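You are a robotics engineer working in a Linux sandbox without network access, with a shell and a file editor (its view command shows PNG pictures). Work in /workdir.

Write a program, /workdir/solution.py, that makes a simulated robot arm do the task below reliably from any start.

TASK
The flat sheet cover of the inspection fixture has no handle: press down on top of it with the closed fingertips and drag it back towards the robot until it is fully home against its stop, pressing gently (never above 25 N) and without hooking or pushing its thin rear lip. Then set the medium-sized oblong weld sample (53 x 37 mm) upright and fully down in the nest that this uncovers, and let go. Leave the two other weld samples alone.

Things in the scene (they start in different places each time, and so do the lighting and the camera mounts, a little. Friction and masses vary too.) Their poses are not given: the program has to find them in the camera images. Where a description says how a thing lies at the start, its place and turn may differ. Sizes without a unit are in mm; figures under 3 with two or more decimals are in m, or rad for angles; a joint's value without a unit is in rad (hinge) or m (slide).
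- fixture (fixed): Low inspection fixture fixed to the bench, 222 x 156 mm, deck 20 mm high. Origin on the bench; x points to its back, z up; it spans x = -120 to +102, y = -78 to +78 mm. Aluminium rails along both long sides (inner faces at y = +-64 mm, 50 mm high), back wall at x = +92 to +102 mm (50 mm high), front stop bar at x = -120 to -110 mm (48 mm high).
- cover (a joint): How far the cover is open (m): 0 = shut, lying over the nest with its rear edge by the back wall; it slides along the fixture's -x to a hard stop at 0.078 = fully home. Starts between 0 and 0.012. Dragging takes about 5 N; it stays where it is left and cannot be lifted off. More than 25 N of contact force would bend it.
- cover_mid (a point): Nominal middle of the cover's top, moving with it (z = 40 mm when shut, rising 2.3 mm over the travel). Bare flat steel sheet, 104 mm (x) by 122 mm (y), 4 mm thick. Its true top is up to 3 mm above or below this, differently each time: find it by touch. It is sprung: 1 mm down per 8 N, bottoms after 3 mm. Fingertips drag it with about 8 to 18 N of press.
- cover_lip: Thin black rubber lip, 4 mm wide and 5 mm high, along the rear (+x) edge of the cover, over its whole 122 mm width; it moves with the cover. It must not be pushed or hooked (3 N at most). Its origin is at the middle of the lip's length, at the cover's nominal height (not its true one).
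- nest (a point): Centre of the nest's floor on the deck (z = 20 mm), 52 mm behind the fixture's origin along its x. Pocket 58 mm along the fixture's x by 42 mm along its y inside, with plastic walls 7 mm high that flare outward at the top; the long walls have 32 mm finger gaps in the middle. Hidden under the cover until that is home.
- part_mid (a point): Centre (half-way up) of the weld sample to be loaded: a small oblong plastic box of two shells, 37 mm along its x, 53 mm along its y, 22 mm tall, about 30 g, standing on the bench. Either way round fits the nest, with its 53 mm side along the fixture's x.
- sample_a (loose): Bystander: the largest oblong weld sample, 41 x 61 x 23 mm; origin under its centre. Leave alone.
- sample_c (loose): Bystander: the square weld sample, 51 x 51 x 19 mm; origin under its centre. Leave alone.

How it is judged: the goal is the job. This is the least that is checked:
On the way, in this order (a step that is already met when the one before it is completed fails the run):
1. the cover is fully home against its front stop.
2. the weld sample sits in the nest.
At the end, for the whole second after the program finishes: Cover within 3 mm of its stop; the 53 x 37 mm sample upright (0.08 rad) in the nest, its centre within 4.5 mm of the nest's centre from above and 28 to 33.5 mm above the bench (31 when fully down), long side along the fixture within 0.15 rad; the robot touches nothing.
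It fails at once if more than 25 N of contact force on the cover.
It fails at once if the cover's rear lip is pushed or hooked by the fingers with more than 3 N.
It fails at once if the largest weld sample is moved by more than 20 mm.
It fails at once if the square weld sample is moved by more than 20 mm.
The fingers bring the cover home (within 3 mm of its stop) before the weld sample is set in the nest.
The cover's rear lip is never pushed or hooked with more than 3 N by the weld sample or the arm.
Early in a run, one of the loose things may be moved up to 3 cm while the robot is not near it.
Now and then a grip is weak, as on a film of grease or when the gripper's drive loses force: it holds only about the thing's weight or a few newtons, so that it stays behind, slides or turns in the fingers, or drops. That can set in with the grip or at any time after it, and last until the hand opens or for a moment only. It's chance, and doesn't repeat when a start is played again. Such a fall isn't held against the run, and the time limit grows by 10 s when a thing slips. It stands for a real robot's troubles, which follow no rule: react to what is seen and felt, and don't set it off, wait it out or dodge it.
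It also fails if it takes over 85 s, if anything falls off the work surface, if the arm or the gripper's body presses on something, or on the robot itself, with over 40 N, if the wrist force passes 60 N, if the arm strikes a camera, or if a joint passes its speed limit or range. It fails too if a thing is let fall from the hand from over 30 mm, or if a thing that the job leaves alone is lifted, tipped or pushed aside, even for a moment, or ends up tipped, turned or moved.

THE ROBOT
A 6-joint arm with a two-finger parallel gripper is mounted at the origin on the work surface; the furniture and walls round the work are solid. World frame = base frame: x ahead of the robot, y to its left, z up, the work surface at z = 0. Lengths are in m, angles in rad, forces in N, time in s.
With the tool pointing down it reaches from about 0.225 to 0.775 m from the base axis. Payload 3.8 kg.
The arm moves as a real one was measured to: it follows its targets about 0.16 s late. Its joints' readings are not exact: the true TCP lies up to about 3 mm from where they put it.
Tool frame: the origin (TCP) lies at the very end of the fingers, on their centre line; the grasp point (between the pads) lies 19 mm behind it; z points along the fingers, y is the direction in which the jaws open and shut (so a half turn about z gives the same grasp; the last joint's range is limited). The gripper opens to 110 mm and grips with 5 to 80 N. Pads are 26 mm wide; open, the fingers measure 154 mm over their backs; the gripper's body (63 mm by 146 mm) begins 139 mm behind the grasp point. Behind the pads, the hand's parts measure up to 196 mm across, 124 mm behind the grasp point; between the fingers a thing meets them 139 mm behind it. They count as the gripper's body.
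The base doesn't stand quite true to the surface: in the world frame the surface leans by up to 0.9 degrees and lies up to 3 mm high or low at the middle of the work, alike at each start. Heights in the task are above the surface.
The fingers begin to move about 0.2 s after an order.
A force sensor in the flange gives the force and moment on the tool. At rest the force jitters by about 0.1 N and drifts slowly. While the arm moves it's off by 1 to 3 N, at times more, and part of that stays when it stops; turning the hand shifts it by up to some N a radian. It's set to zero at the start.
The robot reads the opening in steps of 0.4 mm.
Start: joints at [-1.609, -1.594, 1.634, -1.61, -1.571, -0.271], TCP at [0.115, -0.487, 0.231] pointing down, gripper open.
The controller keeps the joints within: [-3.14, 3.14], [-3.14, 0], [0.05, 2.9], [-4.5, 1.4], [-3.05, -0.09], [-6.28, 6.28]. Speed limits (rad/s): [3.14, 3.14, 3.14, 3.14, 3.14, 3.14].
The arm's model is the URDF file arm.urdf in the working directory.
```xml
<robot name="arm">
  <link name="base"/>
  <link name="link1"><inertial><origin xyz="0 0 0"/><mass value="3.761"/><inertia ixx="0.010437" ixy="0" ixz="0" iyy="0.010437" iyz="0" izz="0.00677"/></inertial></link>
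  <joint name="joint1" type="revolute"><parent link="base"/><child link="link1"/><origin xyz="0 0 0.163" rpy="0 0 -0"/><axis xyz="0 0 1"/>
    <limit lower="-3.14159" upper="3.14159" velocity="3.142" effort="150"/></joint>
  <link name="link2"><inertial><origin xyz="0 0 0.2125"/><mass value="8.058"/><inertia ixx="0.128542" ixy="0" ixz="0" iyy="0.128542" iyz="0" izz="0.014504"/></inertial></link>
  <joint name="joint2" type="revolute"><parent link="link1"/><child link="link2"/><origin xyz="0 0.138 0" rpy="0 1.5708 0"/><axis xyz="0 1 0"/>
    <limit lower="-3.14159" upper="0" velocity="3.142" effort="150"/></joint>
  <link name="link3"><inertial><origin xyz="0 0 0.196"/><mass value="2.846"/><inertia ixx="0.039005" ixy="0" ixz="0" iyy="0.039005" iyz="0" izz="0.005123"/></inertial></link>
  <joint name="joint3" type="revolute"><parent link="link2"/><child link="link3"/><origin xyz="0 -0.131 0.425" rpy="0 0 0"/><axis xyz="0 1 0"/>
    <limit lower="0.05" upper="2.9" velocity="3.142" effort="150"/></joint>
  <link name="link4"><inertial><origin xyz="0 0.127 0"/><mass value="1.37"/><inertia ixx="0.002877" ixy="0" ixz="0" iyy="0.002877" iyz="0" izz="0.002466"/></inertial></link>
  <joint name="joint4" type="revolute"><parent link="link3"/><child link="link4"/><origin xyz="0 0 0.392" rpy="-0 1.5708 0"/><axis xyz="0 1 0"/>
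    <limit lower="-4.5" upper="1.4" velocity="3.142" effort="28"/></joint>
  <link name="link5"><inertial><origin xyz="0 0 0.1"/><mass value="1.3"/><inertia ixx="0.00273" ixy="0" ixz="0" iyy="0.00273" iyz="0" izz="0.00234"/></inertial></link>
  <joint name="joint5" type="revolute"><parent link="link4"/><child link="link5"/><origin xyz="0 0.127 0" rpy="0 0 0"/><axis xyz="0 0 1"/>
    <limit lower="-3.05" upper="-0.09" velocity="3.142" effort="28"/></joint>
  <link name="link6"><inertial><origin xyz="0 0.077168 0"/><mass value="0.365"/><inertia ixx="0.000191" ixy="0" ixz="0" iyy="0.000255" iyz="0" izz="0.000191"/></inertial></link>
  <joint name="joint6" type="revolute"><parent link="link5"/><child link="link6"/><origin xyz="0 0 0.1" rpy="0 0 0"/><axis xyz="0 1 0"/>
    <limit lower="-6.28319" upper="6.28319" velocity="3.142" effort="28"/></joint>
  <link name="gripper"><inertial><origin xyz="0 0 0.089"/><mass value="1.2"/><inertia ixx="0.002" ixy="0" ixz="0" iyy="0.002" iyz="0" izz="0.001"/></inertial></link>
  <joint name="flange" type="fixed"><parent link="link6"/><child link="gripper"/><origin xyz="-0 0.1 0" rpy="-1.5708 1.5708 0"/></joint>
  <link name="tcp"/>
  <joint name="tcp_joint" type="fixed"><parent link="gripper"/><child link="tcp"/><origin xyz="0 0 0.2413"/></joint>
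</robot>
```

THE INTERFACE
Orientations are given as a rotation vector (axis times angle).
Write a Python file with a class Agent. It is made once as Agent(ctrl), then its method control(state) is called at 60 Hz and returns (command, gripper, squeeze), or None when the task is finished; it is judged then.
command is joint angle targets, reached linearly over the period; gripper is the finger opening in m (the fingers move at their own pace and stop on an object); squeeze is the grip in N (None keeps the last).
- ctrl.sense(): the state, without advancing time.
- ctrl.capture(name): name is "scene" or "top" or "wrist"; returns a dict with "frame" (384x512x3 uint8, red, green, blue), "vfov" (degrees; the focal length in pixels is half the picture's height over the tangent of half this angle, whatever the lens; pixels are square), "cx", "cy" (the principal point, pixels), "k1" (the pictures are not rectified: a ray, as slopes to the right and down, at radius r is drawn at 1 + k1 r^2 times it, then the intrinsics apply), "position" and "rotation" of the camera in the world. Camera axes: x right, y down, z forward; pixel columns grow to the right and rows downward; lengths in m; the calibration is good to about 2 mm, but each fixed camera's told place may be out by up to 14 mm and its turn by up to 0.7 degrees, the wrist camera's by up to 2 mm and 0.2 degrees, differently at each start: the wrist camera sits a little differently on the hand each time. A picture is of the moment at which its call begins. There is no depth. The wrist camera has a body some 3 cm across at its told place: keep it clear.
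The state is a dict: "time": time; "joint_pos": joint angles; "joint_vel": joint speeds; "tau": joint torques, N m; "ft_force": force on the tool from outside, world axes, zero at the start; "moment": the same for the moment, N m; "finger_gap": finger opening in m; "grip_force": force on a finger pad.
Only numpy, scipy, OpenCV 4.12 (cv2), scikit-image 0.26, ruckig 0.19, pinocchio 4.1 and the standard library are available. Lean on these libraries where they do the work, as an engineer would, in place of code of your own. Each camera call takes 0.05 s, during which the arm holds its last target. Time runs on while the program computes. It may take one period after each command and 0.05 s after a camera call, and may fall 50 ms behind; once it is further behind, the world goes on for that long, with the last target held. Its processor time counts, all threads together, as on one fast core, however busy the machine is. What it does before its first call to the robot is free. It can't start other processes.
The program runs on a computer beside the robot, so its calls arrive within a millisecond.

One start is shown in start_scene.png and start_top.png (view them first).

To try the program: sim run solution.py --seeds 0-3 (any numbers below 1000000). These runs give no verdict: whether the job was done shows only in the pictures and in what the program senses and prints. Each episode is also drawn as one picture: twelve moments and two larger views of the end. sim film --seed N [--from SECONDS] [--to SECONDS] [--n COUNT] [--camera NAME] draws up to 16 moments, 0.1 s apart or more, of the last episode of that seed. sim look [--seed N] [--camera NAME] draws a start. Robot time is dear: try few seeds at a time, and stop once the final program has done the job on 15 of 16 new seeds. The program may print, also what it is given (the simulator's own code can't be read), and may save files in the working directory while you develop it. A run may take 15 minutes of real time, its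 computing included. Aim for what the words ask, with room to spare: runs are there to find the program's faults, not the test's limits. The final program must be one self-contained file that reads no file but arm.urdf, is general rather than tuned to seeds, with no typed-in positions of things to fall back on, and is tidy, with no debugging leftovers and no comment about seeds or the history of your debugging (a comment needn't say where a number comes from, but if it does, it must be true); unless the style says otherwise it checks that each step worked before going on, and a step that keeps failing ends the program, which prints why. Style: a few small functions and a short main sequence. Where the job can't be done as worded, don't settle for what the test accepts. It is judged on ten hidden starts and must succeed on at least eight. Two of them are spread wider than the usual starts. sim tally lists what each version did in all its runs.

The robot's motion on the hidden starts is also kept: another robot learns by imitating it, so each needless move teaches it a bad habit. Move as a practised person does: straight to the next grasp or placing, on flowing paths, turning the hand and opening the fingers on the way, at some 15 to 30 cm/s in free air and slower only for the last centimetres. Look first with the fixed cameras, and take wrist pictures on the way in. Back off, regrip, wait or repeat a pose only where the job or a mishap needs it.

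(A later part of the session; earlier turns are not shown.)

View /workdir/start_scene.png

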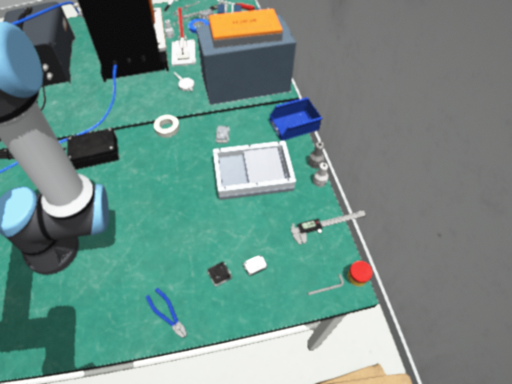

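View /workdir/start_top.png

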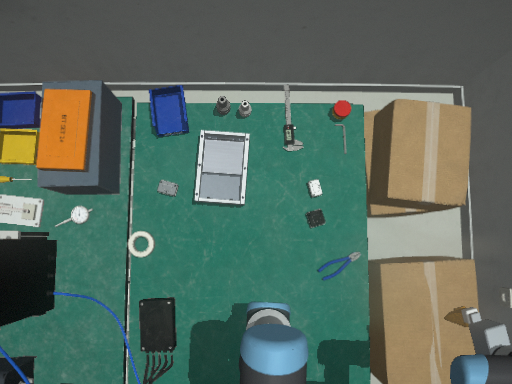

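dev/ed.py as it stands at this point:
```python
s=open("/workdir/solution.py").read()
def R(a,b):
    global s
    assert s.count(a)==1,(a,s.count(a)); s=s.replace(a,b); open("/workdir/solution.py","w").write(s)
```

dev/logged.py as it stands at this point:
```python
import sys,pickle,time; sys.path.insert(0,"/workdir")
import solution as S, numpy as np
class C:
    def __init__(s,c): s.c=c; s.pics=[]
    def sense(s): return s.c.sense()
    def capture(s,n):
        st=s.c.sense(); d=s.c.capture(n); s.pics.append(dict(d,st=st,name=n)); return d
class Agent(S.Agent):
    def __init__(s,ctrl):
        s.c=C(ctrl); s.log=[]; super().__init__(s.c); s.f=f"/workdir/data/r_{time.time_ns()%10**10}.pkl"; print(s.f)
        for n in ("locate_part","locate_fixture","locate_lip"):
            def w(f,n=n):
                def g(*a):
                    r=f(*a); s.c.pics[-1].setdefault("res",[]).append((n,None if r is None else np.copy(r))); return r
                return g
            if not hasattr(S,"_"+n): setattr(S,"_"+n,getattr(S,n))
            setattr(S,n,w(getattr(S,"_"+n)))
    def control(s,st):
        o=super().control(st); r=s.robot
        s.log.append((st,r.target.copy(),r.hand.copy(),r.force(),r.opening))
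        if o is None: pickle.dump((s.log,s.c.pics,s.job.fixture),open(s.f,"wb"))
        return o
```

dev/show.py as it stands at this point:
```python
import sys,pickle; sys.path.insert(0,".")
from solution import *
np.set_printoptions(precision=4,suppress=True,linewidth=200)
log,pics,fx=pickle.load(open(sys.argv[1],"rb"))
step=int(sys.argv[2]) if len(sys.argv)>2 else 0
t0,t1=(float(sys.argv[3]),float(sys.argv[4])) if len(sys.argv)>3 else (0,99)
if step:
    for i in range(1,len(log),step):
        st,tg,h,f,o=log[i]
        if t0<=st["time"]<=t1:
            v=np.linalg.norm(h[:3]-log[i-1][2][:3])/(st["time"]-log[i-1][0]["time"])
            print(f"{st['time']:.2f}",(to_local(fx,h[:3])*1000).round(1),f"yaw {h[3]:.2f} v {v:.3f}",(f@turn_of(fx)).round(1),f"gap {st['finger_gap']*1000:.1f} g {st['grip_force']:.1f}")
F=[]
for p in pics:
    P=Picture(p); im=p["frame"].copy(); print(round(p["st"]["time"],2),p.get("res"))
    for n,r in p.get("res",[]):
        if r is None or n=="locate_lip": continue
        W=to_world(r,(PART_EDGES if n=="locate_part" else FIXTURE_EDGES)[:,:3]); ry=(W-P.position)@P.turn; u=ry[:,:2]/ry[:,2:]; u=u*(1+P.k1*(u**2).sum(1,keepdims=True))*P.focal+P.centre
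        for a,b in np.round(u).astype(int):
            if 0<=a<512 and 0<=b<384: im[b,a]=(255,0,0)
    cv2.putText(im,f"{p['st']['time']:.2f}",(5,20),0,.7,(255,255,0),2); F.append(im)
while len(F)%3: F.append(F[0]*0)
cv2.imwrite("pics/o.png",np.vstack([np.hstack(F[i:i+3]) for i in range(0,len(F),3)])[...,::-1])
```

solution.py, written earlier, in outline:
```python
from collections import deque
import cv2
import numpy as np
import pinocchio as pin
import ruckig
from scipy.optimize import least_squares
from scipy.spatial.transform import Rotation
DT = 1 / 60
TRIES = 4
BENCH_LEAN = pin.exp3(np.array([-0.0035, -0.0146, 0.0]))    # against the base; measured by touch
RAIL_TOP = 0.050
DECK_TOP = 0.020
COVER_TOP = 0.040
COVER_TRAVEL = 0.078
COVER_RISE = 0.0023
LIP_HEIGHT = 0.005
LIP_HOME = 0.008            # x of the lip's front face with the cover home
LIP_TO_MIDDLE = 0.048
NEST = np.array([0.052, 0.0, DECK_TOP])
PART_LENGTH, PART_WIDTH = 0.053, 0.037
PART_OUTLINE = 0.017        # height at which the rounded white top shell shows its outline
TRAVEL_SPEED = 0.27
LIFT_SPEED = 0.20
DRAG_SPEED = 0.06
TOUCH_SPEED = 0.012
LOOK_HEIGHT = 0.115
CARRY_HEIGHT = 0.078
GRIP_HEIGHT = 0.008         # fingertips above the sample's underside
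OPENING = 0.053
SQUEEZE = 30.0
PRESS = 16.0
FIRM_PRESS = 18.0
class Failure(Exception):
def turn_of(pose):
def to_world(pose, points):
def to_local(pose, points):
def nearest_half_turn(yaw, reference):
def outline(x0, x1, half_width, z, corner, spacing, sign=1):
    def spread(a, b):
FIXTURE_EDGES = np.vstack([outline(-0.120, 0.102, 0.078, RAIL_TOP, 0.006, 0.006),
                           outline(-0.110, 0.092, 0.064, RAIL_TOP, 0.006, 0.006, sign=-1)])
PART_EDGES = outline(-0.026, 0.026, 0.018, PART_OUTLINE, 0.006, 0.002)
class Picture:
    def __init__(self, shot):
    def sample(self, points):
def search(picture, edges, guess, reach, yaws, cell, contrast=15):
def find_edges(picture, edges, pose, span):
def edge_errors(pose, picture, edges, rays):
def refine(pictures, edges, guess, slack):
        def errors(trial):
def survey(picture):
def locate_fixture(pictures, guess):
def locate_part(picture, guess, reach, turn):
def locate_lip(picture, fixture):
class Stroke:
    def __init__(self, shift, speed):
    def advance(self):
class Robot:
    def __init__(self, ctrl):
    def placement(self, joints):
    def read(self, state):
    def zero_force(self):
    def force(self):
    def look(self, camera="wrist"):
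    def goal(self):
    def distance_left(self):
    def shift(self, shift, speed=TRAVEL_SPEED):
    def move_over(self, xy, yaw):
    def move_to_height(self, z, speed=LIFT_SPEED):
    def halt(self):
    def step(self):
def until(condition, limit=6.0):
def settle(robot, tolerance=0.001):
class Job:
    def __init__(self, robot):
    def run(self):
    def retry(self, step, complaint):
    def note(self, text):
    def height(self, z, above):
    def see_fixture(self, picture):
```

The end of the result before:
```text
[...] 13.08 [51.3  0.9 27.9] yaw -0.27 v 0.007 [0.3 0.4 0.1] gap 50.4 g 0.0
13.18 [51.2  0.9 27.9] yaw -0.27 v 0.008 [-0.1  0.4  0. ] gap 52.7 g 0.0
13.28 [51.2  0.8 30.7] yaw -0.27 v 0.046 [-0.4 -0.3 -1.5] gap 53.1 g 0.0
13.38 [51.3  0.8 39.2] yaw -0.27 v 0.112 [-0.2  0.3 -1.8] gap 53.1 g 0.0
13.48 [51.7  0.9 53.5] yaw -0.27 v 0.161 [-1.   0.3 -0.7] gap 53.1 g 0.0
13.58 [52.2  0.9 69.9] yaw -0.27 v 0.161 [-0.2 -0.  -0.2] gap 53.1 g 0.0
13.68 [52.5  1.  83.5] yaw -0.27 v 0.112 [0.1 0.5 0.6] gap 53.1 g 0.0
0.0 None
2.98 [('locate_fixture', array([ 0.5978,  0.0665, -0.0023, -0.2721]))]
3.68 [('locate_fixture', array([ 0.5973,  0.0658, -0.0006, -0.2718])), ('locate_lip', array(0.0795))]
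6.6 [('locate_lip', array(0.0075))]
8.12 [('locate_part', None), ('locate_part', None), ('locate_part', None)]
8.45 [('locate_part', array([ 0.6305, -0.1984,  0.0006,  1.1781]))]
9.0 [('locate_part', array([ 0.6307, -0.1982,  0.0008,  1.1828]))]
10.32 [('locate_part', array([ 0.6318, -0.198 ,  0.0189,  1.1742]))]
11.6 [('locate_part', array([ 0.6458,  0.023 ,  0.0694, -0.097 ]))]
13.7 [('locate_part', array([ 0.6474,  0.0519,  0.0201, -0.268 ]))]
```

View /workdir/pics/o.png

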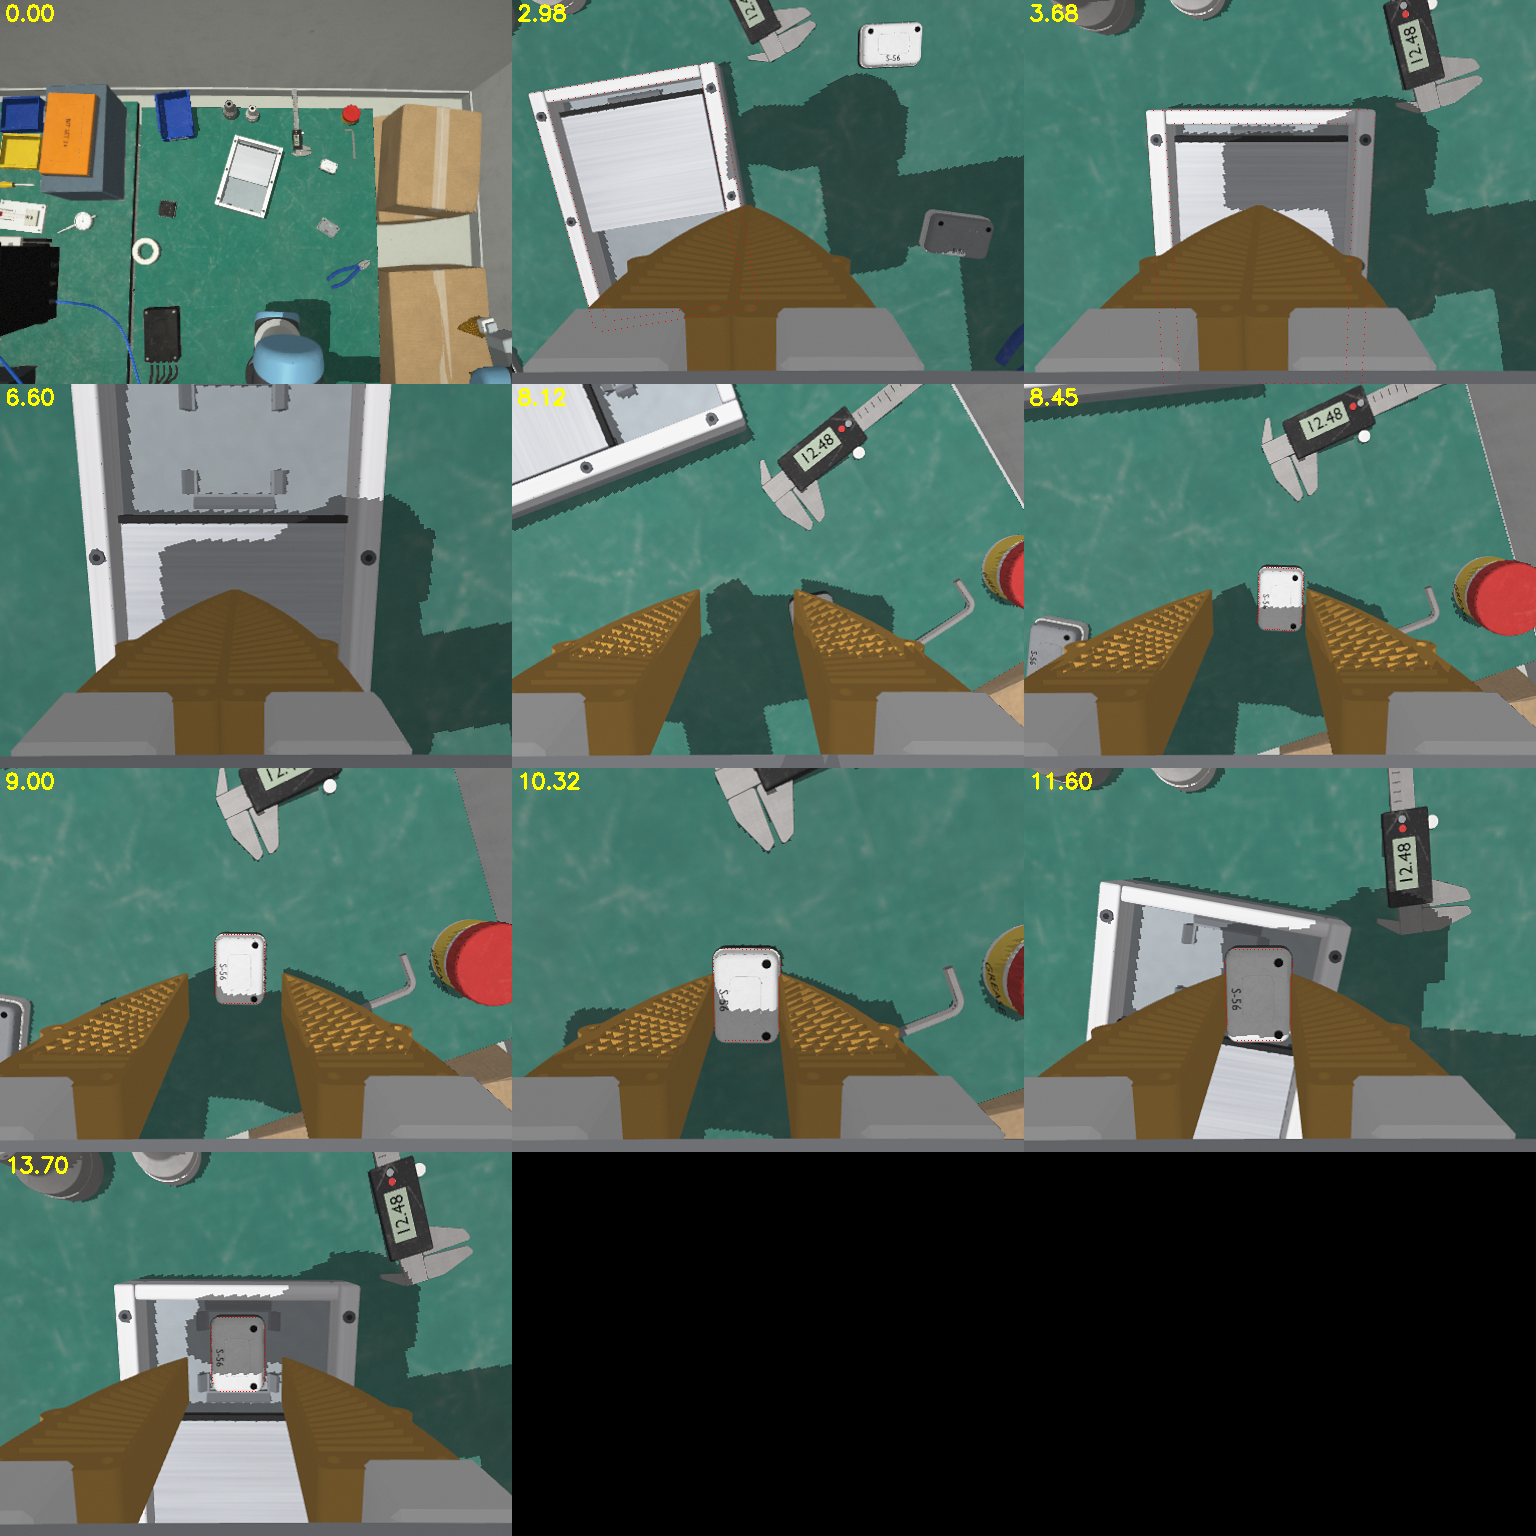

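```bash
cd /workdir; PYTHONPATH=dev python3 - <<'E'
import ed
from ed import R
R("DT = 1 / 60\n","DT = 1 / 60\nLAG = 0.16                  # the arm follows its targets this late\n")
R('''LOOK_HEIGHT = 0.115
CARRY_HEIGHT = 0.078
''','''JOINT_SPEED = 2.7
SEARCH_HEIGHT = 0.16        # fingertips above the bench
TRAVEL_HEIGHT = 0.115
LOOK_HEIGHT = 0.085
CARRY_HEIGHT = 0.078
''')
R("SQUEEZE = 30.0","WIDE_OPEN = 0.11\nSQUEEZE = 20.0")
R("0.16 * abs(shift[3])","0.19 * abs(shift[3])")
R('''    def shift(self, shift''','''    def time_left(self):
        return max((stroke.time_left for stroke in self.strokes), default=0.0)

    def shift(self, shift''')
R('''    def step(self):''','''    def stop_on_contact(self):
        """Drop all strokes and take back the descent that the arm has not made yet."""
        self.strokes, self.drift = [], np.zeros(4)
        self.target[2] = max(self.target[2], self.hand[2])

    def step(self):''')
R('''        for _ in range(2):
            tool = self.placement(self.joints)
''','''        joints = self.joints
        for _ in range(2):
            tool = self.placement(joints)
''')
R("self.data, self.joints, self.tcp","self.data, joints, self.tcp")
R('''            self.joints = self.joints + np.linalg.solve(jacobian, error)
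''','''            joints = joints + np.linalg.solve(jacobian, error)
        change = joints - self.joints
        self.joints = self.joints + change / max(1.0, np.abs(change).max() / (JOINT_SPEED * DT))
''')
s=ed.s
s=s[:s.index("def settle(")]+'''def settle(robot, tolerance):
    yield from until(lambda: np.linalg.norm((robot.goal() - robot.hand)[:3]) < tolerance)


# ---------------------------------------------------------------- the job

class Job:
    def __init__(self, robot):
        self.robot = robot
        self.fixture = self.part = None
        self.lip = LIP_HOME + COVER_TRAVEL
        self.views = []                 # wrist pictures of the fixture
        self.top_error = np.zeros(4)    # how far the top camera misplaces things

    def run(self):
        self.fixture, self.part = survey(self.robot.look("top"))
        yield from self.reach_cover()
        yield from self.retry(self.drag_cover, "the cover does not come home")
        yield from self.retry(self.load_part, "the sample does not get into the nest")

    def retry(self, step, complaint):
        for _ in range(TRIES):
            if (yield from step()):
                return
        raise Failure(complaint)

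    def note(self, text):
        print(f"{self.robot.state['time']:5.1f} s: {text}")

    def height(self, z, above):
        """World height of a point `z` above the bench, over the point `above`."""
        return to_world(self.fixture, np.r_[to_local(self.fixture, above[:3])[:2], z])[2]

    def rise(self, z, clear):
        """Start towards `z` above the bench, and return once the target is higher than `clear`."""
        robot = self.robot
        robot.move_to_height(self.height(z, robot.hand))
        yield from until(lambda: robot.target[2] > self.height(clear, robot.hand))

    def bear_down(self, force):
        """One period of force control: sinks at touch speed when free, rests at `force`."""
        felt = self.robot.force()
        excess = max(felt[2] / force - 1, (np.linalg.norm(felt) - FORCE_CAP) / 10)
        self.robot.drift[2] = TOUCH_SPEED * np.clip(excess, -1, 1)

    # The cover.

    def see_fixture(self, picture):
        pose = locate_fixture(self.views[-2:] + [picture], self.fixture)
        if pose is None:
            return False
        self.top_error[:2] += self.fixture[:2] - pose[:2]
        self.part[:2] -= self.fixture[:2] - pose[:2]
        self.views.append(picture)
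        self.fixture = pose
        return True

    def cover_middle(self):
        opened = LIP_HOME + COVER_TRAVEL - self.lip
        z = COVER_TOP + COVER_RISE * opened / COVER_TRAVEL
        return to_world(self.fixture, [self.lip - LIP_TO_MIDDLE, 0.0, z])

    def reach_cover(self):
        """Travel to the cover with the fingers closing, finding the fixture on the way in."""
        robot = self.robot
        robot.opening = 0.0
        robot.shift(np.r_[self.cover_middle()[:2], SEARCH_HEIGHT, self.fixture[3]] - robot.goal())
        for distance in (0.10, 0.04, 0.002):
            yield from until(lambda: robot.distance_left() < distance)
            if self.see_fixture(robot.look()):
                return
        raise Failure("the wrist camera does not show the fixture")

    def touch_cover(self):
        """Come down on the middle of the cover and find its top by touch."""
        robot, hover = self.robot, np.array([0.0, 0.0, 0.008])
        robot.move_over(self.cover_middle(), self.fixture[3])
        descent = robot.move_to_height((self.cover_middle() + hover)[2], 0.16)
        yield from until(lambda: robot.hand[2] < self.cover_middle()[2] + 0.075)
        picture = robot.look()
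        self.see_fixture(picture)
        self.lip = locate_lip(picture, self.fixture)
        middle = self.cover_middle()
        robot.shift(np.r_[middle + hover, self.fixture[3]] - robot.goal())
        yield from until(lambda: descent.time_left < LAG)
        robot.zero_force()
        while robot.force()[2] < 0.75 * PRESS:
            if robot.hand[2] < middle[2] - 0.012:
                raise Failure("the fingertips do not meet the cover")
            self.bear_down(PRESS)
            yield

    def pull_cover(self, force):
        """Pull a little past home, so that the fingertips end by sliding; says if it is home."""
        robot = self.robot
        travel = self.lip - LIP_HOME + 0.007
        slope = np.array([-1.0, 0.0, COVER_RISE / COVER_TRAVEL])
        pull = robot.shift(np.r_[turn_of(self.fixture) @ slope * travel, 0.0], DRAG_SPEED)
        for _ in range(round((pull.time_left + LAG / 2) / DT)):
            self.bear_down(force)
            yield
        self.lip = locate_lip(robot.look(), self.fixture)
        self.note(f"cover {1000 * (self.lip - LIP_HOME):+.1f} mm from its stop")
        return self.lip - LIP_HOME < 0.0012

    def drag_cover(self):
        yield from self.touch_cover()
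        home = yield from self.pull_cover(PRESS)
        if not home and self.lip - LIP_HOME < 0.012:
            home = yield from self.pull_cover(FIRM_PRESS)
        self.glance_at_part(0.04, 0.35)
        yield from self.rise(TRAVEL_HEIGHT, clear=RAIL_TOP)
        return home

    # Finding the sample.

    def glance_at_part(self, reach, turn):
        """Follow the sample with the top camera if it has moved, unless the arm hides it."""
        pose, score = search(self.robot.look("top"), PART_EDGES, self.part + self.top_error,
                             reach, yaws_about(self.part[3], turn), 0.003)
        if score > 0.62:
            self.part = pose - self.top_error

    def support(self, point):
        """Height above the bench of what lies under a point."""
        x, y, _ = to_local(self.fixture, point[:3])
        if abs(y) > 0.078 or not -0.120 < x < 0.102:
            return 0.0
        return DECK_TOP if x > self.lip else COVER_TOP + COVER_RISE

    def see_part(self, reach, turn, anywhere=False):
        """Look for the sample near where it was last known, on that surface or on any."""
        picture = self.robot.look()
        levels = (0.0, DECK_TOP, COVER_TOP + COVER_RISE) if anywhere else (self.support(self.part),)
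        for z in levels:
            guess = np.r_[self.part[:2], self.height(z, self.part), self.part[3]]
            pose = locate_part(picture, guess, reach, turn)
            if pose is not None and self.support(pose) == z:
                self.part = pose
                return True
        return False

    def aim_at_part(self):
        self.robot.move_over(self.part, nearest_half_turn(self.part[3], self.fixture[3]))

    def reach_part(self):
        """Travel over the sample with the fingers opening, and find it while starting down."""
        robot = self.robot
        robot.opening = OPENING
        self.aim_at_part()
        yield from until(lambda: robot.time_left() < 0.3)
        robot.move_to_height(self.height(LOOK_HEIGHT, self.part))
        yield from until(lambda: robot.distance_left() < 0.012)
        if not self.see_part(0.045, 0.6):
            yield from self.search_for_part()

    def search_for_part(self):
        """Look from higher up with the fingers out of the way, then ask the top camera."""
        robot = self.robot
        self.note("searching for the sample")
        robot.opening = WIDE_OPEN
        robot.move_to_height(self.height(SEARCH_HEIGHT, robot.hand))
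        for _ in range(2):
            yield from settle(robot, 0.005)
            if self.see_part(0.12, np.pi / 2, anywhere=True):
                self.aim_at_part()
                robot.move_to_height(self.height(LOOK_HEIGHT, self.part))
                yield from settle(robot, 0.01)
                self.see_part(0.015, 0.2)
                return
            self.glance_at_part(0.3, np.pi / 2)
            self.aim_at_part()
        raise Failure("the sample cannot be seen lying upright")

    def is_seated(self):
        offset = to_local(self.fixture, self.part[:3]) - NEST
        twist = nearest_half_turn(self.part[3], self.fixture[3]) - self.fixture[3]
        if np.abs(offset[:2]).max() > 0.0032 or abs(twist) > 0.12:
            return False
        self.note(f"sample in the nest, off by ({1000 * offset[0]:+.1f}, {1000 * offset[1]:+.1f}) mm"
                  f" and {twist:+.2f} rad")
        return True

    # Handling the sample.

    def opening_for_part(self):
        """The widest opening at which the tapered fingers miss the fixture's walls and the lip."""
        floor = self.support(self.part)
        thickness = 0.004 + (RAIL_TOP - floor - GRIP_HEIGHT) / 3
        back, front = (0.092, self.lip + 0.006) if floor == DECK_TOP else (self.lip - 0.002, -0.110)
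        for opening in (OPENING, 0.049, 0.045):
            corners = [(x, side * (opening / 2 + y), 0.0) for side in (-1, 1)
                       for x in (-0.013, 0.0, 0.013) for y in (0.0, thickness)]
            x, y, _ = to_local(self.fixture, to_world(self.part, corners)).T
            outside = (np.abs(y) > 0.078) | (x < -0.120) | (x > 0.102)
            inside = (np.abs(y) < 0.064) & (x > front) & (x < back)
            if (inside if floor else outside).all():
                return opening
        raise Failure("the sample lies too close to a wall or the lip for the fingers")

    def holding(self):
        return abs(self.robot.state["finger_gap"] - PART_WIDTH) < 0.007

    def close_fingers(self):
        """Close on the sample, and take hold afresh if the grip feels weak."""
        robot = self.robot
        opening = robot.opening
        for last in (False, True):
            robot.opening = 0.0
            if (yield from until(lambda: robot.state["grip_force"] > 0.7 * SQUEEZE, 0.7)) or last:
                return self.holding()
            self.note("the grip feels weak")
            robot.opening = opening
            yield from until(lambda: robot.state["finger_gap"] > opening - 0.003, 0.7)

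    def grasp_part(self):
        robot = self.robot
        robot.opening = self.opening_for_part()
        robot.move_over(self.part, nearest_half_turn(self.part[3], robot.goal()[3]))
        yield from until(lambda: np.linalg.norm((robot.goal() - robot.target) * [1, 1, 0, 0.04]) < 0.015)
        robot.move_to_height(self.part[2] + GRIP_HEIGHT, 0.13)
        robot.zero_force()
        while robot.hand[2] > robot.goal()[2] + 0.004:
            if robot.force()[2] > 7:
                self.note("the fingers met something on the way down")
                robot.stop_on_contact()
                return False
            yield
        if (yield from self.close_fingers()):
            return True
        self.note("the fingers did not close on the sample")
        return False

    def see_grip(self, grip):
        """The sample's pose relative to the hand; `grip` if it cannot be made out."""
        picture = self.robot.look()
        hand = self.robot.hand
        pose = locate_part(picture, np.r_[to_world(hand, grip[:3]), hand[3]], 0.012, 0.0)
        return grip if pose is None else np.r_[to_local(hand, pose[:3]), pose[3] - hand[3]]

    def seat(self, grip):
        """The hand's pose that puts the sample on the nest's floor."""
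        yaw = nearest_half_turn(self.fixture[3], self.robot.goal()[3]) - grip[3]
        return np.r_[to_world(np.r_[to_world(self.fixture, NEST), yaw], -grip[:3]), yaw]

    def carry_part(self, grip):
        """Lift and swing in over the side rail, so that the sample does not pass over the lip."""
        robot = self.robot
        yield from self.rise(CARRY_HEIGHT, clear=min(self.support(self.part) + 0.035, 0.065))
        way = self.seat(grip) - robot.goal()
        along, across, _ = turn_of(self.fixture).T
        lead = max(way[:3] @ along, 0.0) if abs(way[:3] @ across) > 0.05 else 0.0
        robot.shift([0.0, 0.0, 0.0, way[3]])
        if lead > 0.02:
            stroke = robot.shift(np.r_[lead * along, 0.0], 0.18)
            yield from until(lambda: stroke.time_left < 0.75)
        robot.move_over(self.seat(grip), robot.goal()[3])
        yield from until(lambda: robot.time_left() < 0.25)

    def lower_part(self, seat):
        """Lower until the sample bears; if that is early, press harder to level it or guide it in."""
        robot = self.robot
        robot.move_over(seat, seat[3])
        descent = robot.move_to_height(seat[2] + 0.008, 0.13)
        yield from until(lambda: descent.time_left < LAG)
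        robot.zero_force()
        while robot.hand[2] > seat[2] - 0.004:
            if robot.force()[2] > (3.0 if robot.hand[2] < seat[2] + 0.003 else 10.0):
                break
            self.bear_down(PRESS)
            yield
        robot.stop_on_contact()
        self.note(f"sample set down {1000 * (robot.hand[2] - seat[2]):+.1f} mm from the expected height")

    def place_part(self):
        grip = self.see_grip(np.array([0.0, 0.0, self.part[2] - self.robot.hand[2], 0.0]))
        yield from self.carry_part(grip)
        yield from self.lower_part(self.seat(self.see_grip(grip)))

    def watch_grip(self, motion):
        """Run a motion, and stop it if the sample leaves the fingers; says if it got through."""
        for _ in motion:
            yield
            if not self.holding():
                self.note("the sample slipped out of the fingers")
                self.robot.halt()
                return False
        return True

    def let_go(self):
        robot = self.robot
        self.part = np.r_[robot.hand[:2], self.part[2], robot.hand[3]]
        robot.opening = 0.047
        yield from until(lambda: robot.state["finger_gap"] > PART_WIDTH + 0.004, 1.0)
        yield from self.rise(LOOK_HEIGHT, clear=RAIL_TOP + 0.015)

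    def load_part(self):
        """One try at loading the sample from wherever it lies; says if it is in the nest."""
        yield from self.reach_part()
        if self.is_seated():
            return True
        placed = (yield from self.grasp_part()) and (yield from self.watch_grip(self.place_part()))
        yield from self.let_go()
        if not placed:
            return False
        yield from settle(self.robot, 0.008)
        return self.see_part(0.02, 0.3) and self.is_seated()


'''+s[s.index("class Agent:"):]
ed.s=s
R("FIRM_PRESS = 18.0","FIRM_PRESS = 18.0\nFORCE_CAP = 21.0")
R('''    yaws = guess[3] + np.linspace(-turn, turn, 2 * int(turn / 0.1) + 1)
    pose, _ = search(picture, PART_EDGES, guess, reach, yaws, 0.002)
''','''    pose, _ = search(picture, PART_EDGES, guess, reach, yaws_about(guess[3], turn), 0.002)
''')
R('''def outline(''','''def yaws_about(yaw, turn, step=0.12):
    count = round(turn / step)
    return yaw + step * np.arange(-count, count + 1)


def outline(''')
R('''        yaws = guess[3] + np.arange(-0.06, 0.061, 0.02)
''','''        yaws = yaws_about(guess[3], 0.06, step=0.02)
''')
R('''    yaws = np.arange(-0.9, 0.91, 0.06)
''','''    yaws = yaws_about(0.0, 0.9, step=0.06)
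''')
R('''    yaws = np.arange(0, np.pi, 0.175)
''','''    yaws = yaws_about(0.0, np.pi / 2, step=0.175)
''')
E
sim run dev/logged.py --seeds 1-4 | tee out.txt
```

```text
seed 1: ran (14.22 s, 0.13 s of it while the program computed)
  peaks (forces smoothed over 0.04 s; joint_speed as a share of its limit): {'wrist_N': 17.2, 'joint_speed': 0.22}
  printed:
    /workdir/data/r_2674306858.pkl
      6.6 s: cover -0.5 mm from its stop
     11.9 s: sample set down -0.2 mm from the expected height
     12.9 s: sample in the nest, off by (-0.1, +0.0) mm and +0.01 rad
     12.9 s: done
seed 2: ran (13.76 s, 0.11 s of it while the program computed)
  peaks (forces smoothed over 0.04 s; joint_speed as a share of its limit): {'wrist_N': 17.67, 'joint_speed': 0.41}
  printed:
    /workdir/data/r_2695877019.pkl
      5.8 s: cover -0.5 mm from its stop
     11.5 s: sample set down -0.1 mm from the expected height
     12.4 s: sample in the nest, off by (+0.7, -0.5) mm and +0.01 rad
     12.4 s: done
seed 3: ran (15.08 s, 0.12 s of it while the program computed)
  peaks (forces smoothed over 0.04 s; joint_speed as a share of its limit): {'wrist_N': 17.8, 'joint_speed': 0.58}
  printed:
    /workdir/data/r_2671179737.pkl
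      6.4 s: cover -1.0 mm from its stop
     12.8 s: sample set down -4.0 mm from the expected height
     13.7 s: sample in the nest, off by (+0.9, -0.1) mm and -0.00 rad
     13.7 s: done
seed 4: ran (13.66 s, 0.09 s of it while the program computed)
  peaks (forces smoothed over 0.04 s; joint_speed as a share of its limit): {'wrist_N': 17.84, 'joint_speed': 0.58}
  printed:
    /workdir/data/r_2674996478.pkl
      6.1 s: cover -0.5 mm from its stop
     11.4 s: sample set down -0.1 mm from the expected height
     12.3 s: sample in the nest, off by (-0.2, +0.5) mm and +0.01 rad
     12.3 s: done
seed 1 drawn, picture: /workdir/pics/film_20_1.png
seed 2 drawn, picture: /workdir/pics/film_20_2.png
seed 3 drawn, picture: /workdir/pics/film_20_3.png
seed 4 drawn, picture: /workdir/pics/film_20_4.png
4 run
```

```bash
cd /workdir; python3 dev/show.py data/r_2671179737.pkl 6 6.0 30
```

View /workdir/pics/o.png

View /workdir/pics/film_20_3.png

```text
6.08 [-26.3  -0.2  42.5] yaw 0.04 v 0.060 [ 6.1 -0.7 16.2] gap 0.4 g 8.3
6.18 [-32.3  -0.3  42.7] yaw 0.04 v 0.059 [ 6.3 -1.1 16.7] gap 0.4 g 8.4
6.28 [-38.2  -0.3  42.9] yaw 0.04 v 0.057 [ 5.9 -0.8 16.4] gap 0.4 g 8.4
6.38 [-42.2  -0.3  43.1] yaw 0.04 v 0.026 [ 8.1 -0.3 15.5] gap 0.4 g 7.9
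6.58 [-44.3  -0.2  43.2] yaw 0.04 v 0.002 [ 8.   0.1 15.8] gap 0.4 g 7.9
6.68 [-44.6  -0.2  43.4] yaw 0.04 v 0.007 [ 7.6  0.1 14.7] gap 0.4 g 7.2
6.78 [-45.7  -0.2  45.6] yaw 0.04 v 0.041 [ 2.9 -0.1  3.7] gap 0.4 g 1.6
6.88 [-47.    0.1  53. ] yaw 0.04 v 0.110 [-0.5 -0.3 -2.4] gap 0.4 g 0.0
6.98 [-46.2   1.4  67.6] yaw 0.03 v 0.168 [-0.1 -0.2 -1.3] gap 9.6 g 0.0
7.08 [-44.1   6.1  85. ] yaw -0.01 v 0.186 [-0.1 -1.2 -0.1] gap 43.1 g 0.0
7.18 [-40.9  15.4 100.2] yaw -0.09 v 0.176 [-0.7 -1.   0. ] gap 51.6 g 0.0
7.28 [-36.6  28.9 109.6] yaw -0.20 v 0.171 [-0.1 -0.9  0. ] gap 52.7 g 0.0
7.38 [-31.8  44.8 113.4] yaw -0.33 v 0.175 [ 0.1 -0.3  0. ] gap 53.1 g 0.0
7.48 [-26.8  61.6 114.6] yaw -0.47 v 0.177 [ 0.7  0.1 -0.1] gap 53.1 g 0.0
7.58 [-21.7  78.6 114.9] yaw -0.61 v 0.179 [ 0.7 -0.5 -0.7] gap 53.1 g 0.0
7.68 [-16.5  95.7 115. ] yaw -0.75 v 0.181 [-0.1 -0.6 -0.2] gap 53.1 g 0.0
7.78 [-11.3 112.8 115.1] yaw -0.90 v 0.180 [ 0.4 -1.1 -0.3] gap 53.1 g 0.0
7.88 [ -6.1 129.9 115.1] yaw -1.04 v 0.178 [ 1.  -1.   0.5] gap 53.1 g 0.0
7.98 [ -1.2 146.6 115.1] yaw -1.18 v 0.167 [ 0.8 -0.1 -0.1] gap 53.1 g 0.0
8.08 [  3.1 160.8 115. ] yaw -1.29 v 0.133 [ 2.1  0.2 -0.2] gap 53.1 g 0.0
8.23 [  7.  174.2 112.3] yaw -1.40 v 0.064 [ 0.1  0.7 -0.6] gap 53.1 g 0.0
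8.33 [  8.  177.7 107.8] yaw -1.43 v 0.069 [ 0.6 -0.4  0.7] gap 53.1 g 0.0
8.43 [  8.4 179.2  98.2] yaw -1.45 v 0.121 [ 0.4 -0.5  0.6] gap 53.1 g 0.0
8.53 [  8.3 180.2  83.7] yaw -1.47 v 0.154 [ 1.1 -0.4 -0.2] gap 53.1 g 0.0
8.63 [  8.  180.8  68.8] yaw -1.49 v 0.144 [ 0.2  0.  -0.5] gap 53.1 g 0.0
8.73 [  7.8 181.1  55.1] yaw -1.50 v 0.135 [ 0.3  0.2 -1. ] gap 53.1 g 0.0
8.83 [  7.6 181.2  41.9] yaw -1.50 v 0.130 [ 0.3  0.  -0.4] gap 53.1 g 0.0
8.93 [  7.4 181.3  28.9] yaw -1.50 v 0.128 [ 0.8 -0.4 -0.6] gap 53.1 g 0.0
9.03 [  7.1 181.3  17.8] yaw -1.50 v 0.097 [ 0.8  0.2 -1.3] gap 53.1 g 0.0
9.13 [  7.  181.3  11.3] yaw -1.50 v 0.045 [ 0.8 -0.4 -1.1] gap 53.1 g 0.0
9.23 [  6.9 181.3   8.9] yaw -1.50 v 0.016 [ 0.1 -0.2 -0.5] gap 53.1 g 0.0
9.33 [  7.  181.3   8.3] yaw -1.50 v 0.005 [ 0.  -0.3 -0.3] gap 53.1 g 0.0
9.48 [  7.1 181.3   8.1] yaw -1.50 v 0.001 [-0.2 -0.3  0.5] gap 35.4 g 20.0
9.58 [  7.  181.4   8.1] yaw -1.50 v 0.003 [ 0.2 -0.2 -0.1] gap 35.4 g 20.0
9.68 [  6.9 181.3   9.2] yaw -1.50 v 0.025 [ 0.3 -0.2 -1.2] gap 35.4 g 20.0
9.78 [  6.8 181.2  14.5] yaw -1.50 v 0.078 [ 0.5  0.1 -2. ] gap 35.4 g 20.0
9.88 [  7.1 181.2  26.3] yaw -1.50 v 0.141 [ 0.6 -0.3 -1.6] gap 35.4 g 20.0
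9.98 [  8.1 180.7  42.5] yaw -1.50 v 0.172 [ 0.  -0.5 -2. ] gap 36.2 g 7.8
10.08 [ 12.3 177.1  58.7] yaw -1.48 v 0.174 [-0.3  1.5 -0.9] gap 36.2 g 7.4
10.18 [ 21.6 167.3  70.2] yaw -1.42 v 0.193 [-0.5  1.6 -0.3] gap 36.2 g 7.4
10.28 [ 33.9 150.2  75.5] yaw -1.33 v 0.240 [0.7 0.2 0.3] gap 36.2 g 7.4
10.38 [ 44.8 127.   77. ] yaw -1.21 v 0.264 [-0.   1.8 -1.1] gap 36.2 g 7.4
10.48 [ 50.8 101.   77.3] yaw -1.08 v 0.270 [-0.1  0.8 -1.3] gap 36.2 g 7.4
10.58 [53.1 74.3 77.4] yaw -0.94 v 0.271 [ 0.3  1.  -1.2] gap 36.2 g 7.4
10.68 [53.9 48.5 77.4] yaw -0.80 v 0.247 [-0.9 -0.2 -1.5] gap 36.2 g 7.4
10.78 [54.  26.8 77.3] yaw -0.66 v 0.192 [-1.2 -0.  -1.5] gap 36.2 g 7.4
10.88 [54.  11.8 77.3] yaw -0.51 v 0.118 [-1.  -0.4 -1.3] gap 36.2 g 7.4
10.98 [54.   4.  77.2] yaw -0.37 v 0.053 [-0.9 -0.4 -0.9] gap 36.2 g 7.4
11.08 [53.9  1.1 77.2] yaw -0.23 v 0.017 [-1.   0.9 -1.5] gap 36.2 g 7.4
11.23 [53.9  0.2 77.2] yaw -0.08 v 0.003 [-1.8  0.2 -0.4] gap 36.2 g 7.4
11.33 [53.9  0.1 76.9] yaw -0.01 v 0.008 [-1.9  0.6 -0.8] gap 36.2 g 7.4
11.43 [53.9  0.2 74. ] yaw 0.02 v 0.051 [-1.7  0.5  0.1] gap 36.2 g 7.4
11.53 [53.9  0.2 66.3] yaw 0.04 v 0.097 [-1.8  0.5  0.1] gap 36.2 g 7.4
11.63 [53.7  0.3 55.2] yaw 0.05 v 0.115 [ 0.3 -0.5 -0.3] gap 36.2 g 7.4
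11.73 [53.3  0.3 44.7] yaw 0.05 v 0.092 [ 0.1 -0.  -1.5] gap 36.2 g 7.4
11.83 [53.1  0.3 38.2] yaw 0.05 v 0.046 [-0.1 -0.4 -1.6] gap 36.2 g 7.4
11.93 [53.1  0.4 35.1] yaw 0.05 v 0.021 [ 0.8  0.1 -0.8] gap 36.2 g 7.4
12.03 [53.1  0.4 33.3] yaw 0.05 v 0.013 [ 0.1 -0.2 -0.6] gap 36.2 g 7.4
12.13 [53.1  0.4 31.9] yaw 0.05 v 0.016 [ 0.4 -0.1 -0.5] gap 36.2 g 7.4
12.23 [53.1  0.4 30.7] yaw 0.05 v 0.012 [-0.  -0.4 -0.4] gap 36.2 g 7.4
12.33 [53.1  0.4 29.5] yaw 0.05 v 0.010 [ 0.3 -0.4 -0.6] gap 36.2 g 7.4
12.43 [53.1  0.4 28.3] yaw 0.05 v 0.015 [ 0.2 -0.4 -0.3] gap 36.2 g 7.4
12.53 [53.1  0.4 27.2] yaw 0.05 v 0.010 [-0.1 -0.   0.5] gap 36.6 g 7.4
12.63 [53.1  0.4 26. ] yaw 0.05 v 0.014 [0.4 0.  0.2] gap 36.6 g 7.4
12.73 [53.1  0.4 24.8] yaw 0.05 v 0.012 [-0.  -0.2  0.4] gap 36.6 g 7.4
12.83 [53.1  0.4 23.6] yaw 0.05 v 0.012 [-0.2 -0.1  0.6] gap 36.6 g 7.4
12.93 [53.   0.4 23.5] yaw 0.05 v 0.004 [ 0.2  0.1 -0.6] gap 36.6 g 7.4
13.03 [53.   0.4 23.8] yaw 0.05 v 0.002 [ 0.1 -0.  -0.4] gap 40.8 g 0.0
13.13 [53.1  0.4 24. ] yaw 0.05 v 0.001 [-0.1 -0.  -0.4] gap 46.2 g 0.0
13.23 [53.   0.4 24.5] yaw 0.05 v 0.011 [-0.  -0.3 -0.9] gap 47.0 g 0.0
13.33 [52.9  0.4 28.1] yaw 0.05 v 0.058 [-0.3 -0.4 -1.3] gap 47.0 g 0.0
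13.43 [53.   0.3 37.6] yaw 0.05 v 0.119 [ 0.1 -0.7 -1.2] gap 47.0 g 0.0
13.53 [53.5  0.3 52. ] yaw 0.05 v 0.155 [-0.2 -0.5 -1.8] gap 47.0 g 0.0
13.63 [54.   0.2 67. ] yaw 0.05 v 0.140 [ 0.2 -0.5 -0.3] gap 47.0 g 0.0
13.73 [54.2  0.2 77.8] yaw 0.05 v 0.084 [-0.3 -0.9  0. ] gap 47.0 g 0.0
0.0 None
3.05 [('locate_fixture', array([ 0.5658,  0.1197, -0.0033,  0.0429]))]
3.73 [('locate_fixture', array([ 0.5653,  0.1192, -0.002 ,  0.0437])), ('locate_lip', array(0.0783))]
6.42 [('locate_lip', array(0.007))]
6.47 None
8.15 [('locate_part', array([ 0.5643,  0.3007, -0.0026,  1.6415]))]
9.42 [('locate_part', array([ 0.5641,  0.3018, -0.0026, -1.5019]))]
11.12 [('locate_part', array([ 0.6169,  0.1224,  0.0679, -0.1949]))]
13.73 [('locate_part', array([0.6178, 0.1215, 0.0188, 0.0435]))]
```

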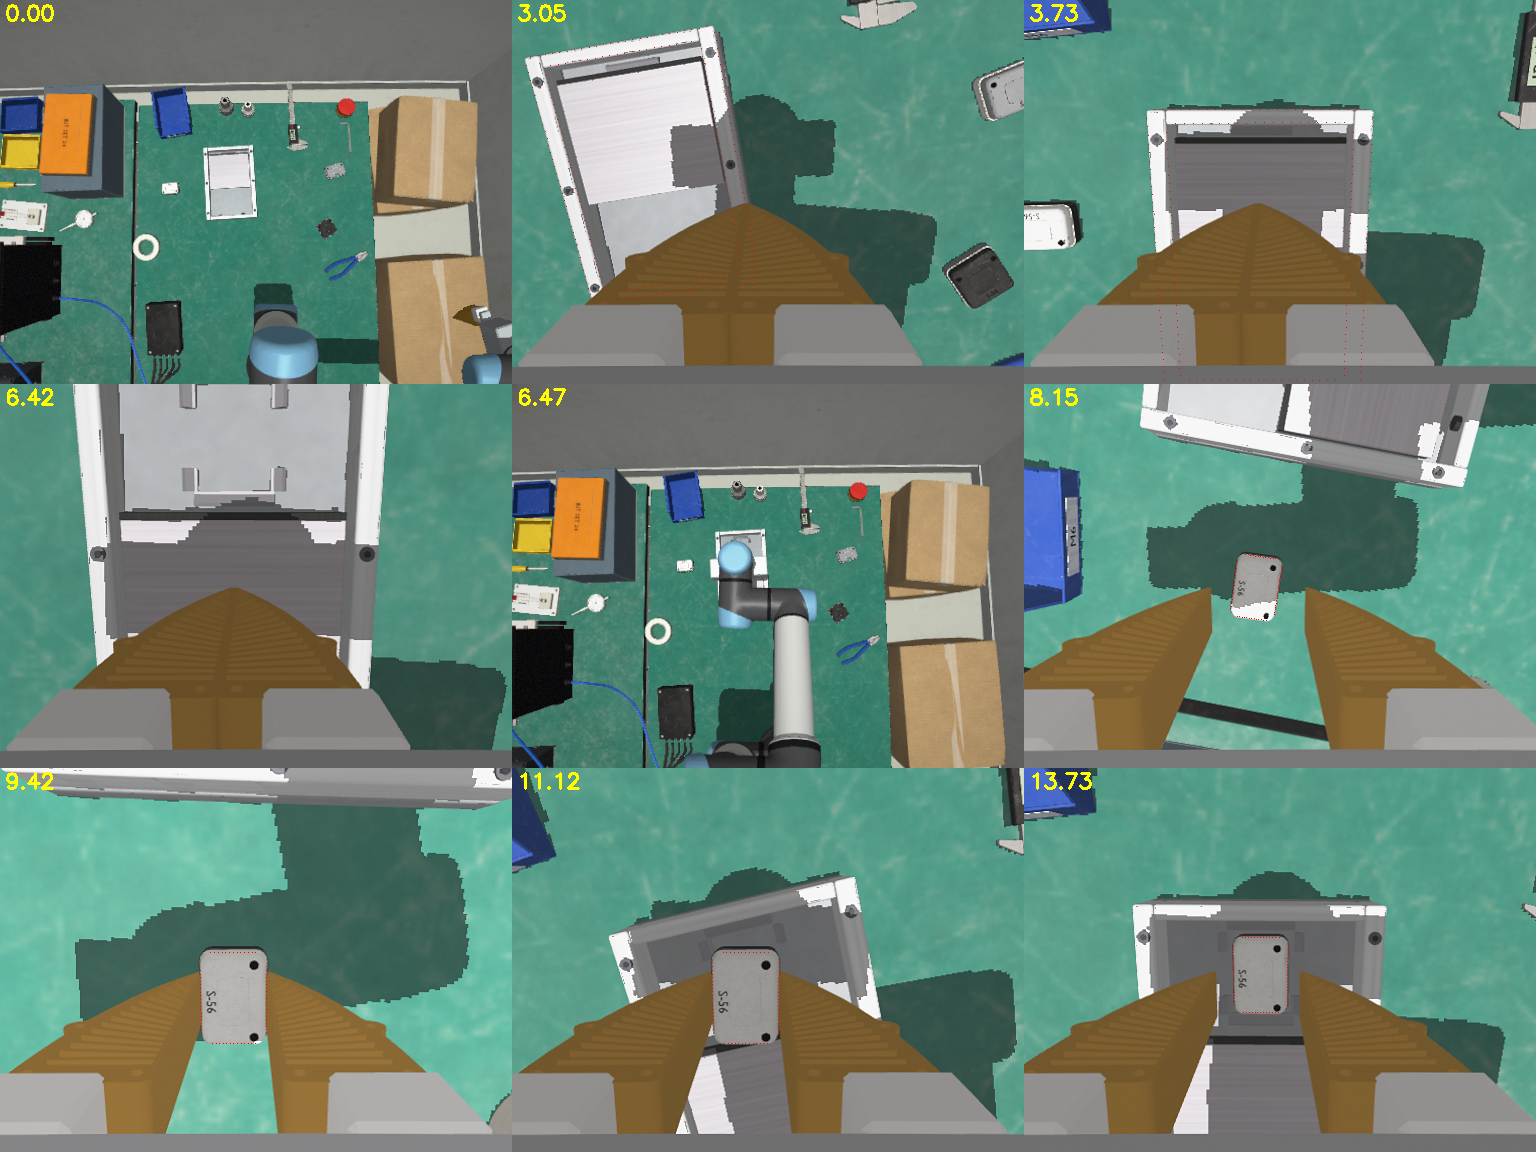

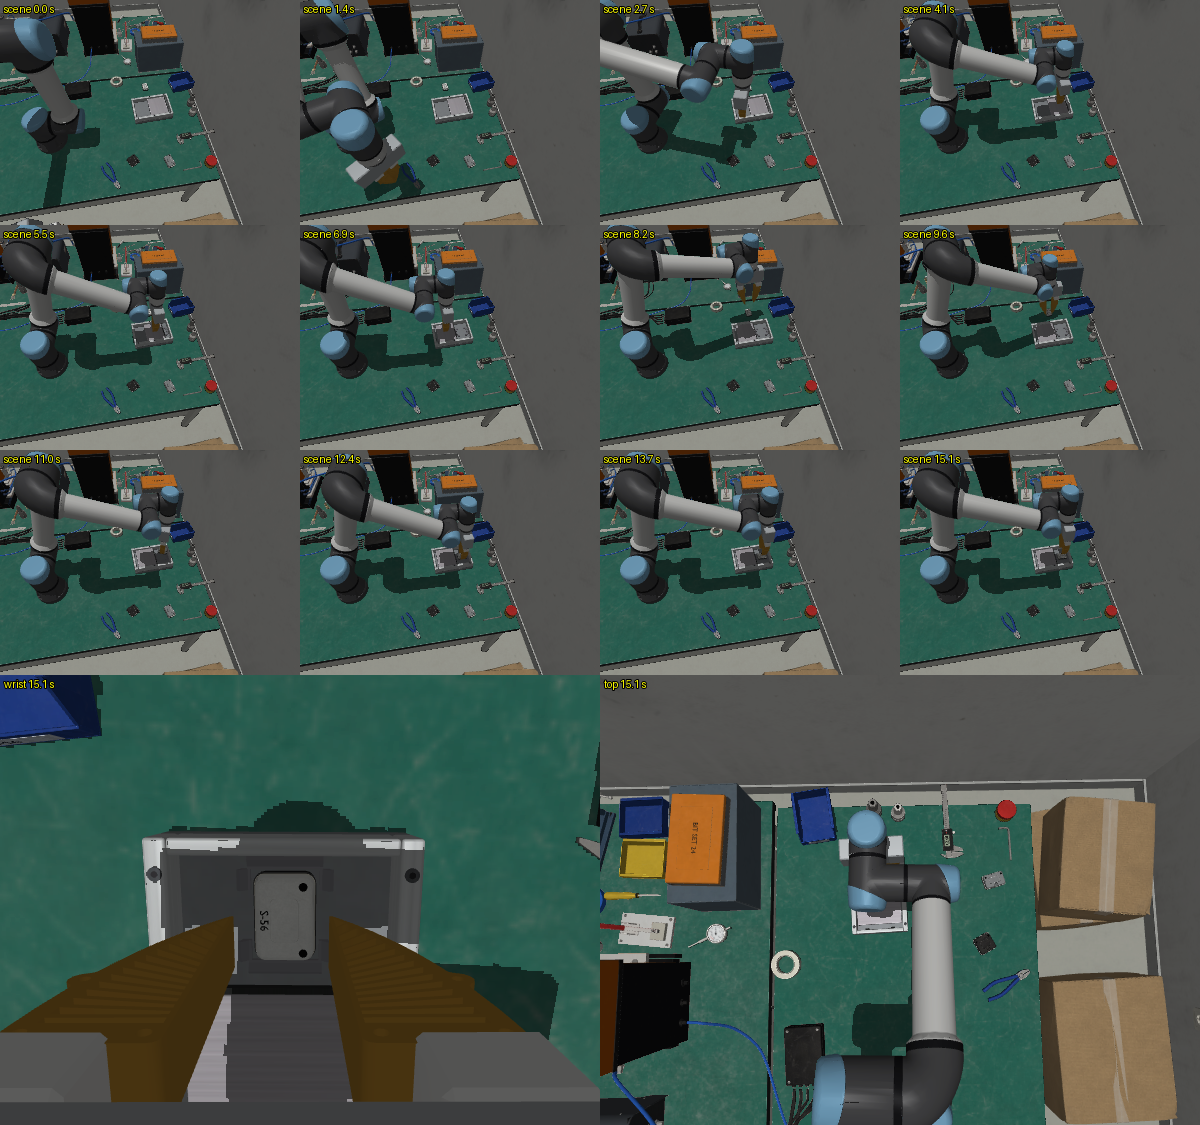

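```bash
cd /workdir; PYTHONPATH=dev python3 - <<'E'
from ed import R
R("LIP_HOME = 0.008            #","LIP_HOME = 0.0075           #")
R("LIP_HOME < 0.0012","LIP_HOME < 0.0015")
R("0.19 * abs(shift[3])","0.17 * abs(shift[3])")
R("        robot.shift([0.0, 0.0, 0.0, way[3]])\n","        turn = robot.shift([0.0, 0.0, 0.0, way[3]])\n")
R('''        robot.move_over(self.seat(grip), robot.goal()[3])
        yield from until(lambda: robot.time_left() < 0.25)''','''        stroke = robot.move_over(self.seat(grip), robot.goal()[3])
        yield from until(lambda: stroke.time_left < 0.25 and turn.time_left < 0.45)''')
E
cat > dev/marg.py <<'E'
import sys,glob,pickle; sys.path.insert(0,".")
from solution import *
np.set_printoptions(precision=2,suppress=True,linewidth=200)
for f in sys.argv[1:]:
    log,pics,fx=pickle.load(open(f,"rb")); print(f, "fz",round(1000*(fx[2]-.0146*(fx[0]-.5)+.0035*fx[1]),1), "touch",[round(1000*to_local(fx,h[:3])[2],1) for st,tg,h,F,o in log if F[2]>3 and st["time"]>3.5][:1])
    views=[]
    for p in pics:
        P=Picture(p)
        if p["name"]=="top":
            if p is pics[0]: f0,p0=survey(P)
            else: q,s=search(P,PART_EDGES,p0,.04,yaws_about(p0[3],.35),.003); print("  glance",round(s,2),(q-p0)[:2]*1000)
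        for n,r in p.get("res",[]):
            if r is None: print("  ",n,None); continue
            if n=="locate_lip": print("   lip",r*1000)
            if n=="locate_fixture": print("   fx",refine([P],FIXTURE_EDGES,r,(.01,.01,.01,.1))[1].mean(1),(r-fx)[:3]*1000)
            if n=="locate_part":
                sh=refine([P],PART_EDGES,r,(.01,.01,1e-5,1))[1]; q,_=refine([P],PART_EDGES,r,(.01,.01,.02,1))
                print("   part",round(p["st"]["time"],1),sh.ravel(),"free dz",round((q-r)[2]*1000,1))
E
python3 dev/marg.py $(grep -o '/workdir/data/r_.*pkl' out.txt) data/r_5225882687.pkl
```

```text
/workdir/data/r_2674306858.pkl fz -3.0 touch [np.float64(41.3)]
   fx [0.5  0.91] [ 0.41  0.11 -0.39]
   fx [0.5 0.5] [0. 0. 0.]
   lip 83.25
   lip 7.5
  glance 0.74 [ 24. -12.]
   part 8.0 [1.  1.  0.9 1. ] free dz 2.6
   part 9.3 [1. 1. 1. 1.] free dz 2.5
   part 10.6 [0.85 1.   1.   1.  ] free dz -3.7
   part 12.9 [1. 1. 1. 1.] free dz 0.0
/workdir/data/r_2695877019.pkl fz -2.3 touch [np.float64(41.5)]
   fx [0.51 0.67] [ 0.73  0.97 -2.51]
   fx [0.5  0.52] [0. 0. 0.]
   lip 78.0
   lip 7.5
  glance 0.78 [15.  9.]
   part 7.5 [1. 1. 1. 1.] free dz -12.5
   part 8.7 [1. 1. 1. 1.] free dz 3.5
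   part 10.1 [1.   1.   1.   0.95] free dz 4.5
   part 12.4 [1. 1. 1. 1.] free dz 1.5
/workdir/data/r_2671179737.pkl fz -2.5 touch [np.float64(43.6)]
   fx [0.5  0.72] [ 0.5   0.53 -1.31]
   fx [0.49 0.46] [0. 0. 0.]
   lip 78.25
   lip 7.000000000000001
  glance 0.76 [21. -9.]
   part 8.2 [1. 1. 1. 1.] free dz 5.1
   part 9.4 [1. 1. 1. 1.] free dz 3.1
   part 11.1 [1.   1.   1.   0.95] free dz 5.0
   part 13.7 [1. 1. 1. 1.] free dz 2.4
/workdir/data/r_2674996478.pkl fz -5.1 touch [np.float64(42.9)]
   fx [0.58 0.79] [ 0.61  0.4  -1.33]
   fx [0.5  0.49] [0. 0. 0.]
   lip 75.0
   lip 7.5
  glance 0.76 [18. -9.]
   part 7.5 [1. 1. 1. 1.] free dz 4.6
   part 8.8 [1.   1.   1.   0.95] free dz 0.8
   part 10.0 [1. 1. 1. 1.] free dz -5.2
   part 12.3 [1.   1.   1.   0.76] free dz 5.4
data/r_5225882687.pkl fz -1.8 touch [np.float64(40.4)]
   fx [0.51 0.7 ] [ 0.5   0.73 -1.63]
   fx [0.49 0.5 ] [0. 0. 0.]
   lip 79.5
   lip 7.5
   locate_part None
   locate_part None
   locate_part None
   part 8.4 [1. 1. 1. 1.] free dz 5.4
   part 9.0 [1.   1.   0.95 1.  ] free dz 3.9
   part 10.3 [1. 1. 1. 1.] free dz 3.2
   part 11.6 [1. 1. 1. 1.] free dz -0.6
   part 13.7 [1. 1. 1. 1.] free dz 1.4
```

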